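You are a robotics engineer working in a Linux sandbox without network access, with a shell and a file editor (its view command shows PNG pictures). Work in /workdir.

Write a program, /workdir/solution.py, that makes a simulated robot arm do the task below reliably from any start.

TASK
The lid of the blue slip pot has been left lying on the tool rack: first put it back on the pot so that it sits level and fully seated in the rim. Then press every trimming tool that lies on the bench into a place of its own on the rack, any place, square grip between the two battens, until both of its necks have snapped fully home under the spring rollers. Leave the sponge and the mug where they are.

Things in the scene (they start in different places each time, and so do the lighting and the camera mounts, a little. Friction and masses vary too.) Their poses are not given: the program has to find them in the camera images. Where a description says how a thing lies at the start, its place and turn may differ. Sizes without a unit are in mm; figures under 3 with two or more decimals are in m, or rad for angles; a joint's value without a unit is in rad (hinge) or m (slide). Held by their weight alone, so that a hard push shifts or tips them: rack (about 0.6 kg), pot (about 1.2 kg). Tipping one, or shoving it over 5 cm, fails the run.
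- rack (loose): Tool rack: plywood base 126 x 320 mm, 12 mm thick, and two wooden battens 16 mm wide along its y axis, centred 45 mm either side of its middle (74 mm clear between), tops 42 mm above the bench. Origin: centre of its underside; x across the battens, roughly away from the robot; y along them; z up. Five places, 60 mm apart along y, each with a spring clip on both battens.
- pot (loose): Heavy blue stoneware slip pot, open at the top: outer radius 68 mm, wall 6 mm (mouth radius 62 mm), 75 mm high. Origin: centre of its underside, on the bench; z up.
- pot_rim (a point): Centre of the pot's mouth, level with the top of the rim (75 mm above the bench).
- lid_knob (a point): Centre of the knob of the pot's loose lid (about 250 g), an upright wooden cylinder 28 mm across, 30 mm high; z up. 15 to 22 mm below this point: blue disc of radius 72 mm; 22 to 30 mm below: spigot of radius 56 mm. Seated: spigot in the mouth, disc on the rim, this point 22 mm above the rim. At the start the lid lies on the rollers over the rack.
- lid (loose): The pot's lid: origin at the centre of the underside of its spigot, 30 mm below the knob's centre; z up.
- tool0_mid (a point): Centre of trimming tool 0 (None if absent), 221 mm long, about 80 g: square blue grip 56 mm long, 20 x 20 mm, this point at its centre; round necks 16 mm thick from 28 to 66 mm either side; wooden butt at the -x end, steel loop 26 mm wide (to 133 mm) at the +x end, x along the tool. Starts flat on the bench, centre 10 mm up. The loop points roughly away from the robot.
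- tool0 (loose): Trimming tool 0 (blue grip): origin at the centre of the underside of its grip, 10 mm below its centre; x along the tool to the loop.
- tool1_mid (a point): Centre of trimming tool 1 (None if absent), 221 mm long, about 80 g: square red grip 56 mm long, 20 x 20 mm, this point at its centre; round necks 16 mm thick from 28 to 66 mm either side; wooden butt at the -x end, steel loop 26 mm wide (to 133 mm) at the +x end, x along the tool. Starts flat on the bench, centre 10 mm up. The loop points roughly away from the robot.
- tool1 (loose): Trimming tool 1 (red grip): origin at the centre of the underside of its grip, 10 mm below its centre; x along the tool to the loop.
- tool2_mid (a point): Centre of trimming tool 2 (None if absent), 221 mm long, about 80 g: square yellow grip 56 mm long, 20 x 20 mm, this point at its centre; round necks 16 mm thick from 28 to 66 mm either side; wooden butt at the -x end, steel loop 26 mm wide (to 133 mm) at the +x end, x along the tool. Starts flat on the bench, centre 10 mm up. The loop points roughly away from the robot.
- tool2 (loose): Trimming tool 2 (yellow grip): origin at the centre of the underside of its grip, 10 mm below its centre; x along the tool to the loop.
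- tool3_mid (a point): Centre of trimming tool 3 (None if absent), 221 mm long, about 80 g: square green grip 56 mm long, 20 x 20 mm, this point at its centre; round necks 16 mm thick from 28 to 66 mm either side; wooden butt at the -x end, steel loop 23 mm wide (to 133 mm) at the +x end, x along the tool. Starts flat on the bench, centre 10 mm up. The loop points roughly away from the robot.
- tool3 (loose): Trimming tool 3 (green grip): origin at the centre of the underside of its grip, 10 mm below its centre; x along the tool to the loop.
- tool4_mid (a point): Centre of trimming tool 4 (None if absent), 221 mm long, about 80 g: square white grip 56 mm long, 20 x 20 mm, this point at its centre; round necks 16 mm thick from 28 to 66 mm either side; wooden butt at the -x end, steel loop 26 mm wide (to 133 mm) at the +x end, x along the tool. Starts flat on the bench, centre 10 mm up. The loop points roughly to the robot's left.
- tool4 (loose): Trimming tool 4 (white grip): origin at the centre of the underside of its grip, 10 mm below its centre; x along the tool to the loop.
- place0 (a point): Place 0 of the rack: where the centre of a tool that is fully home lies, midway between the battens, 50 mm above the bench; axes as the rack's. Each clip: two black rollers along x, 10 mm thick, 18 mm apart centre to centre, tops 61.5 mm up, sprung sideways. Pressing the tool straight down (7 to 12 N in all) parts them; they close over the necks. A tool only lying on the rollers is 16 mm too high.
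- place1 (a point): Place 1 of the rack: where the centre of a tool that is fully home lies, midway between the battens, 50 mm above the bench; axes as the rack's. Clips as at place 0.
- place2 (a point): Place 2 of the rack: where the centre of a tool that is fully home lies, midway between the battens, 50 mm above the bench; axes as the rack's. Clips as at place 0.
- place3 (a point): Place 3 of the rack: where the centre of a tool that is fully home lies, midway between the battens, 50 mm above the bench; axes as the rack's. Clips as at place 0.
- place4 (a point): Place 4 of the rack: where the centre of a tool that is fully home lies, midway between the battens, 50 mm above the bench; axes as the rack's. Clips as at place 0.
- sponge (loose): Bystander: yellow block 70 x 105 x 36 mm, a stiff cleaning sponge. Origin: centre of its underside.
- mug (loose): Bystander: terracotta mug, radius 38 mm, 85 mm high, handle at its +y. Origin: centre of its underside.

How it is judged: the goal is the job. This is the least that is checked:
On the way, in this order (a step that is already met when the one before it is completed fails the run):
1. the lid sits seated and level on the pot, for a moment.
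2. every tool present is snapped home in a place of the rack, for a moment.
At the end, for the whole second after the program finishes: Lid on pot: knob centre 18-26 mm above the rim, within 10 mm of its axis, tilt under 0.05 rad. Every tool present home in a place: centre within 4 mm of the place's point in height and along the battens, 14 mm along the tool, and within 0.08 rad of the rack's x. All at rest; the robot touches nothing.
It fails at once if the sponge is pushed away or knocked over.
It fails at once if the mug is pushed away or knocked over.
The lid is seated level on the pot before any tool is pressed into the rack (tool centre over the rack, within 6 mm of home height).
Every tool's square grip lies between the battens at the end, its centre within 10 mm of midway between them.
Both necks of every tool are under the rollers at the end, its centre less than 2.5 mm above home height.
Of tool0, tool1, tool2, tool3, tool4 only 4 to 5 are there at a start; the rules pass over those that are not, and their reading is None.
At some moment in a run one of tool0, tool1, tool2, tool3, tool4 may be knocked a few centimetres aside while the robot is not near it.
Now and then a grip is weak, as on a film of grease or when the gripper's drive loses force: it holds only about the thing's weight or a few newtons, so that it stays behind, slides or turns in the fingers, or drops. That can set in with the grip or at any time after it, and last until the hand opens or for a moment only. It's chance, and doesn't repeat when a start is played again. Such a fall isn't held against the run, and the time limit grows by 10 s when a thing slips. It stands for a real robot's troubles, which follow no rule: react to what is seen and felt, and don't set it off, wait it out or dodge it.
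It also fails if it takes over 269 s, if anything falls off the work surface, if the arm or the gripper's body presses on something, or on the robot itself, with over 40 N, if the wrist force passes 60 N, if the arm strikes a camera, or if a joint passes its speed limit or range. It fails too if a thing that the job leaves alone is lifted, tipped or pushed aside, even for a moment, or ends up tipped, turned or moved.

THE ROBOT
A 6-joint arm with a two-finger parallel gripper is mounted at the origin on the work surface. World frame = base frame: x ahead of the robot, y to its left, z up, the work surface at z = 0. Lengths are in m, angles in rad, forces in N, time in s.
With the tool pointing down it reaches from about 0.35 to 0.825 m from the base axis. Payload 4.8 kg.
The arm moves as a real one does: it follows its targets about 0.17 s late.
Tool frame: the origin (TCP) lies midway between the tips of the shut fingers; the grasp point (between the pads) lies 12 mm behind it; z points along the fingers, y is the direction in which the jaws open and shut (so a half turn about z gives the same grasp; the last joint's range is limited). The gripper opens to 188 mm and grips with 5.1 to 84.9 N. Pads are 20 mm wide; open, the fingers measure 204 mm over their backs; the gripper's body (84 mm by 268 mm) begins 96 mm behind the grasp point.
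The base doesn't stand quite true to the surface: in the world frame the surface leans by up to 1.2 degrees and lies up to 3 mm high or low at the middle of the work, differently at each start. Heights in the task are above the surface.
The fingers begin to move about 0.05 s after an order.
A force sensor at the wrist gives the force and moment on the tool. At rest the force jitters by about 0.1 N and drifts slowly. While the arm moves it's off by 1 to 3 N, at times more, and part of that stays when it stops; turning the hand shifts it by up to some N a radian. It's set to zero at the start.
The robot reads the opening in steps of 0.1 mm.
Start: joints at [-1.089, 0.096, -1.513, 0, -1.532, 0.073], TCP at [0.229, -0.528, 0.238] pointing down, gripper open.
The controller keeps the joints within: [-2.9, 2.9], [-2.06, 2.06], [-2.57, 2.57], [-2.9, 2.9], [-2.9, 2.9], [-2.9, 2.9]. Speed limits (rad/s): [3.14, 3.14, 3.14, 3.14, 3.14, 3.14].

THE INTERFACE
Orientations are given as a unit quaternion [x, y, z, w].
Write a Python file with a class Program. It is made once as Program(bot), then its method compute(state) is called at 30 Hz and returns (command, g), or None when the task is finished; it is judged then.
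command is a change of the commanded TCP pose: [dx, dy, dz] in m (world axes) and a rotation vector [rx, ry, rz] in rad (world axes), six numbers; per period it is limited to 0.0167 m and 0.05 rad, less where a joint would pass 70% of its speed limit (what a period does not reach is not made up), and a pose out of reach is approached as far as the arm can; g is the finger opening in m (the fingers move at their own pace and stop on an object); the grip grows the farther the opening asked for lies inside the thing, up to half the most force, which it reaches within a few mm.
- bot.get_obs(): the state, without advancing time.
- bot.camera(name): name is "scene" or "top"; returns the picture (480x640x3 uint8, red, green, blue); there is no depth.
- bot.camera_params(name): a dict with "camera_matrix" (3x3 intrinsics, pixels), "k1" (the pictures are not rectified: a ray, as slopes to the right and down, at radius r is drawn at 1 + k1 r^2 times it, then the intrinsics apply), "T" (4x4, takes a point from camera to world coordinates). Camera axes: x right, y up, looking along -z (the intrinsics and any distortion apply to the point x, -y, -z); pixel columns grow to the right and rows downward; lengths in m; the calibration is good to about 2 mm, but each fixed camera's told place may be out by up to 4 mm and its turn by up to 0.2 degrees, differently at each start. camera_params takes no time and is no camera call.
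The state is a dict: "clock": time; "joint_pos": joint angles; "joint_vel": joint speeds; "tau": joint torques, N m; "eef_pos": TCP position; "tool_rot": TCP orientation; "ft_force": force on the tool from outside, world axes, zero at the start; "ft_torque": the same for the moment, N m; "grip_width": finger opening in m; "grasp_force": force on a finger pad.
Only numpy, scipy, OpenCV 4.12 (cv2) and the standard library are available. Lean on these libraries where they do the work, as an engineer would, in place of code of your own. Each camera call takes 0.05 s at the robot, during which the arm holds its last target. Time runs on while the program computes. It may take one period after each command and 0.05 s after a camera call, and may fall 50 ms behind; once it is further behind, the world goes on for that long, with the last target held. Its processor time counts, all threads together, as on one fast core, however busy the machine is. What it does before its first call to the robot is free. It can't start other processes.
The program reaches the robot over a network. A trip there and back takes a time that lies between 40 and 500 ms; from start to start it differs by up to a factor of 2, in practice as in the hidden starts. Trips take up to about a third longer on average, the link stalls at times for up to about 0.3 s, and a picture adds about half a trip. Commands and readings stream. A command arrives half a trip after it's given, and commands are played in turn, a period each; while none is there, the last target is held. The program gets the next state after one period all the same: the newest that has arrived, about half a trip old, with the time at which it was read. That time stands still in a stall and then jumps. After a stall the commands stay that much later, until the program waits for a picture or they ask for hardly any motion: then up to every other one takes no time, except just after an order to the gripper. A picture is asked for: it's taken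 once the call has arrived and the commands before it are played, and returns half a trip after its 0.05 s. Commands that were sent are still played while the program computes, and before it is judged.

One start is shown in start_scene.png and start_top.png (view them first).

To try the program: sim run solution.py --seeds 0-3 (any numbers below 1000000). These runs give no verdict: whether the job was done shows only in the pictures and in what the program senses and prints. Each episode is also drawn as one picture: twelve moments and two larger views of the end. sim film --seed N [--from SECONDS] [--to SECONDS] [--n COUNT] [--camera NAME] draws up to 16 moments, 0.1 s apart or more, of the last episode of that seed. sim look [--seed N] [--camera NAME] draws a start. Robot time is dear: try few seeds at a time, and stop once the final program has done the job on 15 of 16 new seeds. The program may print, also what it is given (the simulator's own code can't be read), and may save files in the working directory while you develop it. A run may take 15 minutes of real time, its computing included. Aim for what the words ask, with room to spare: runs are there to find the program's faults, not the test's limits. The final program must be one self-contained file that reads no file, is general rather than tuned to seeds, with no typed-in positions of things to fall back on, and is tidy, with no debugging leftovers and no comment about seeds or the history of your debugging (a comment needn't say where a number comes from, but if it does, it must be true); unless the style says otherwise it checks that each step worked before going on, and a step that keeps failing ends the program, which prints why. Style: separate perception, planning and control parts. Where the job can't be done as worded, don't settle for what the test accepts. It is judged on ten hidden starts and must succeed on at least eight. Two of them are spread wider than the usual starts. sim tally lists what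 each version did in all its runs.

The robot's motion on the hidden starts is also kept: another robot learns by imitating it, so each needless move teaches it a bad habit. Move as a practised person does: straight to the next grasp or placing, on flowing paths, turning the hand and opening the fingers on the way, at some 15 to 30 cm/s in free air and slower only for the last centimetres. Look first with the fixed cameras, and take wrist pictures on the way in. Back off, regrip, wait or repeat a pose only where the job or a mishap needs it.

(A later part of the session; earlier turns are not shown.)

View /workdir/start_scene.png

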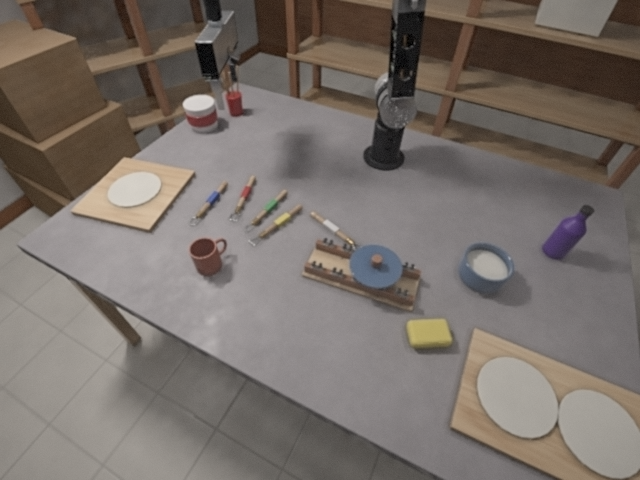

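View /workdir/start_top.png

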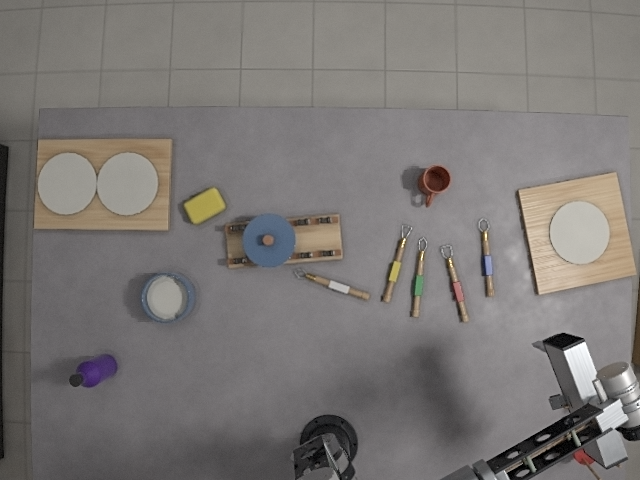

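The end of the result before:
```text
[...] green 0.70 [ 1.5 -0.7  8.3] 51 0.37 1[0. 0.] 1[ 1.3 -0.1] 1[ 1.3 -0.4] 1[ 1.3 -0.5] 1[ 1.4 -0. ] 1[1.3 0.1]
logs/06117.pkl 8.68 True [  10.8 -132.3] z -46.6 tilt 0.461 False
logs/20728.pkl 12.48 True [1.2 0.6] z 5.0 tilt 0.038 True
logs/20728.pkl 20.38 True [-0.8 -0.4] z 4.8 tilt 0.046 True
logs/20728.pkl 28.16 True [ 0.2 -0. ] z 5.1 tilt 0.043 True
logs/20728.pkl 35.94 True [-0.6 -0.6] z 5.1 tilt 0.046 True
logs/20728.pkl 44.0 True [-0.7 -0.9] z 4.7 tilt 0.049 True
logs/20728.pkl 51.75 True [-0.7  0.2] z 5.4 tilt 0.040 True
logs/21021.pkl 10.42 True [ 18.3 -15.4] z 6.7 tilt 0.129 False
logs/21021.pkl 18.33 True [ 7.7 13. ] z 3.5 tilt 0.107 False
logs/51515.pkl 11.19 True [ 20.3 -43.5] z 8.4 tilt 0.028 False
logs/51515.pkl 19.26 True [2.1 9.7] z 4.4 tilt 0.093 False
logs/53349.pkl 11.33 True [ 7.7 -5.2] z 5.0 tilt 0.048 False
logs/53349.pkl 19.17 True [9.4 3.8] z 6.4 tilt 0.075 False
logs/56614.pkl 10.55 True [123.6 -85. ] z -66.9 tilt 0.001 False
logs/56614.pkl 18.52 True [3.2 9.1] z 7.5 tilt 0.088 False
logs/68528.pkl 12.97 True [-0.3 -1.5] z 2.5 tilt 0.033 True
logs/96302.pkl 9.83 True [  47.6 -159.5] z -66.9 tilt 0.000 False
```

```bash
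cd /workdir && sed -n 214,226p solution.py; awk 'length>120{print FNR}' solution.py; python3 mkdev.py; sim run solution.py --seeds 103-107
```

```text

    def project(self, points):
        local = (points - self.pose[:3, 3]) @ self.pose[:3, :3]
        x, y = -local[..., 0] / local[..., 2], local[..., 1] / local[..., 2]
        scale = 1 + self.k1 * (x * x + y * y)
        K = self.matrix
        return np.stack([K[0, 0] * x * scale + K[0, 2], K[1, 1] * y * scale + K[1, 2]], -1)


def tones(colours):
    """Two hue measures and the relative brightness of samples (red, green, blue, surroundings)."""
    red, green, blue, around = np.moveaxis(np.log(colours + 0.1), -1, 0)
    return red - blue, green - (red + blue) / 2, green - around
seed 103: ran (45.03 s, 1.3 s of it while the program computed)
  peaks (forces smoothed over 0.04 s; joint_speed as a share of its limit): {'wrist_N': 24.28, 'joint_speed': 0.53}
  printed:
    Done: the lid is on the pot and 4 tools are in the rack.
seed 104: ran (44.01 s, 1.16 s of it while the program computed)
  peaks (forces smoothed over 0.04 s; joint_speed as a share of its limit): {'wrist_N': 23.21, 'joint_speed': 0.51}
  printed:
    Done: the lid is on the pot and 4 tools are in the rack.
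seed 105: ran (43.33 s, 1.21 s of it while the program computed)
  peaks (forces smoothed over 0.04 s; joint_speed as a share of its limit): {'wrist_N': 21.28, 'joint_speed': 0.59}
  printed:
    Done: the lid is on the pot and 4 tools are in the rack.
seed 106: ran (64.56 s, 1.42 s of it while the program computed)
  peaks (forces smoothed over 0.04 s; joint_speed as a share of its limit): {'wrist_N': 19.58, 'joint_speed': 0.49}
  printed:
    14.2 s, white tool: it slipped out of the fingers
    15.2 s, white tool: it is not where it was
    Done: the lid is on the pot and 5 tools are in the rack.
seed 107: ran (49.59 s, 0.7 s of it while the program computed)
  peaks (forces smoothed over 0.04 s; joint_speed as a share of its limit): {'wrist_N': 19.87, 'joint_speed': 0.47}
  printed:
    Done: the lid is on the pot and 5 tools are in the rack.
seed 103 drawn, picture: /workdir/pics/film_41_103.png
seed 104 drawn, picture: /workdir/pics/film_41_104.png
seed 105 drawn, picture: /workdir/pics/film_41_105.png
seed 106 drawn, picture: /workdir/pics/film_41_106.png
seed 107 drawn, picture: /workdir/pics/film_41_107.png
5 run
```

```bash
cd /workdir && cat > ends.py <<'EOF'
import cv2,glob,sys,os,numpy as np
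ims=[]
for s in sys.argv[1:]:
    f=max(glob.glob('pics/film_*_%s.png'%s),key=os.path.getmtime); im=cv2.imread(f)[675:]
    im=cv2.resize(np.hstack([im[110:360,60:540],im[130:380,700:1120]]),None,fx=2,fy=2,interpolation=cv2.INTER_CUBIC)
    cv2.putText(im,s,(5,30),0,1,(0,255,255),2); ims.append(im)
cv2.imwrite('pics/e.png',np.vstack(ims))
EOF
python3 ends.py 104 105 106 107
```

View /workdir/pics/e.png

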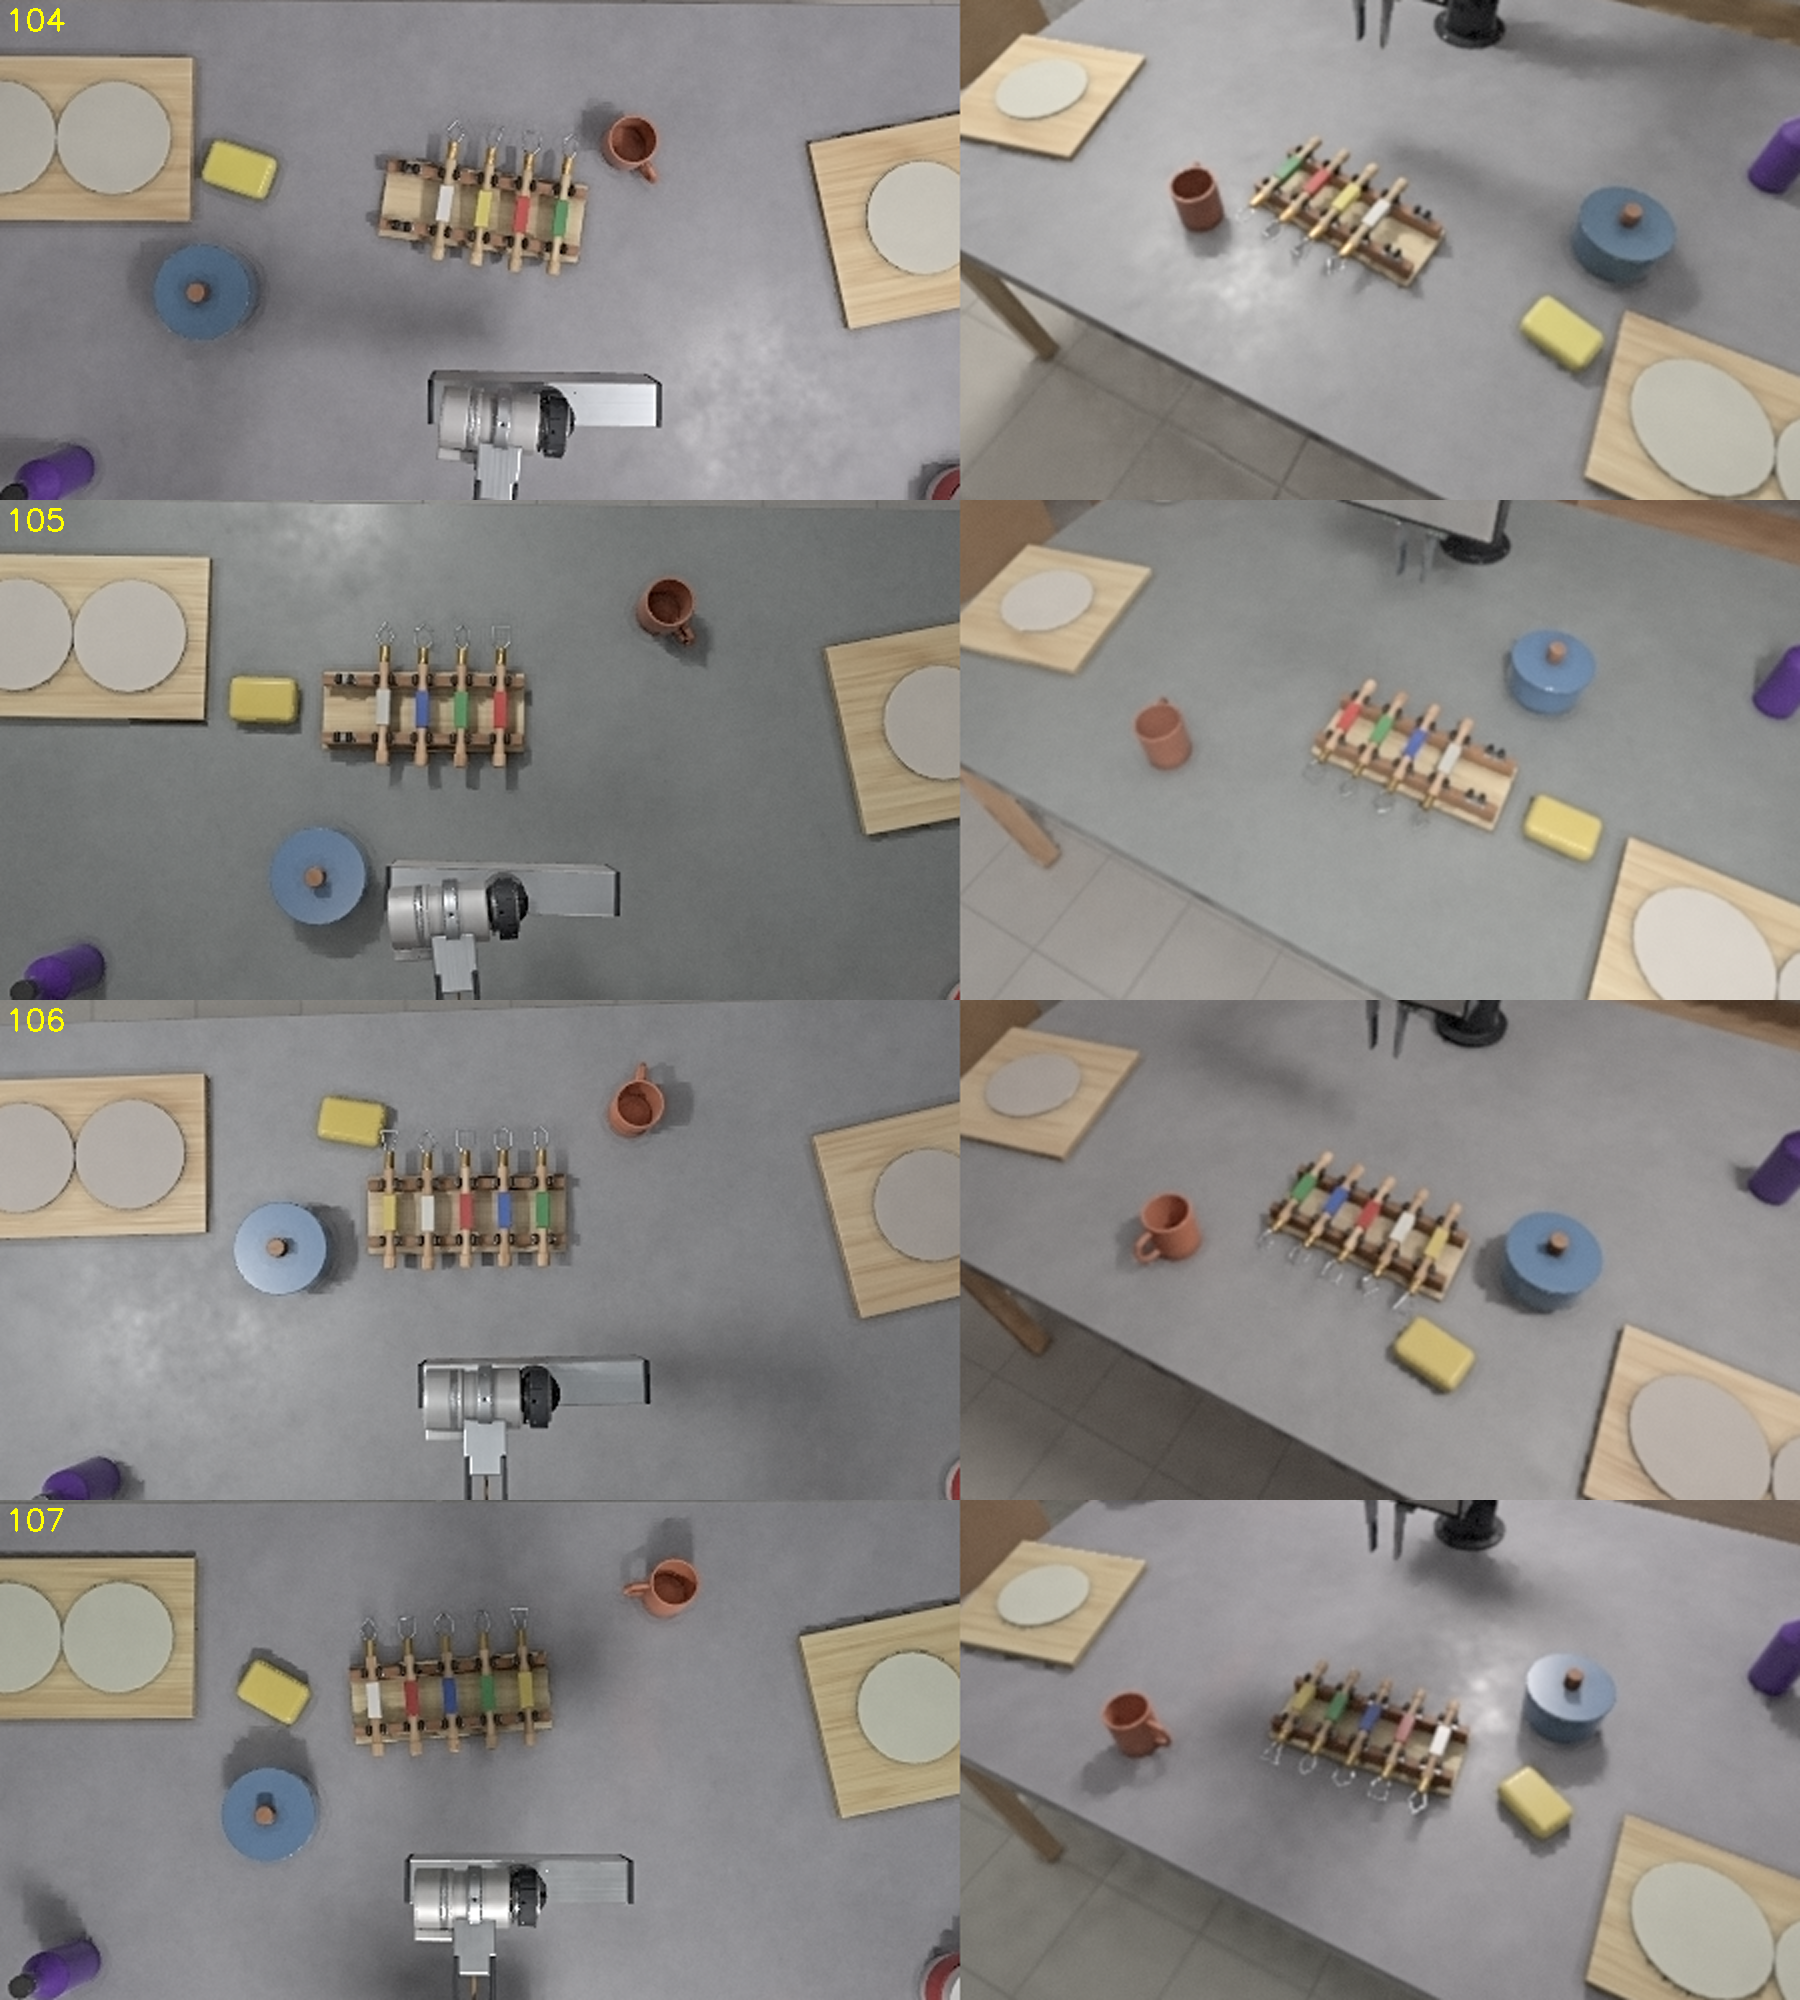

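```bash
cd /workdir && sim run solution.py --seeds 108-111 | grep -v drawn; python3 ends.py 108 109 110 111
```

View /workdir/pics/e.png

```text
seed 108: ran (43.58 s, 1.04 s of it while the program computed)
  peaks (forces smoothed over 0.04 s; joint_speed as a share of its limit): {'wrist_N': 21.07, 'joint_speed': 0.51}
  printed:
    Done: the lid is on the pot and 4 tools are in the rack.
seed 109: ran (54.76 s, 1.09 s of it while the program computed)
  peaks (forces smoothed over 0.04 s; joint_speed as a share of its limit): {'wrist_N': 20.75, 'joint_speed': 0.52}
  printed:
    Done: the lid is on the pot and 5 tools are in the rack.
seed 110: ran (43.46 s, 1.5 s of it while the program computed)
  peaks (forces smoothed over 0.04 s; joint_speed as a share of its limit): {'wrist_N': 21.88, 'joint_speed': 0.4}
  printed:
    Done: the lid is on the pot and 4 tools are in the rack.
seed 111: ran (49.11 s, 0.88 s of it while the program computed)
  peaks (forces smoothed over 0.04 s; joint_speed as a share of its limit): {'wrist_N': 25.77, 'joint_speed': 0.38}
  printed:
    Done: the lid is on the pot and 4 tools are in the rack.
4 run
```

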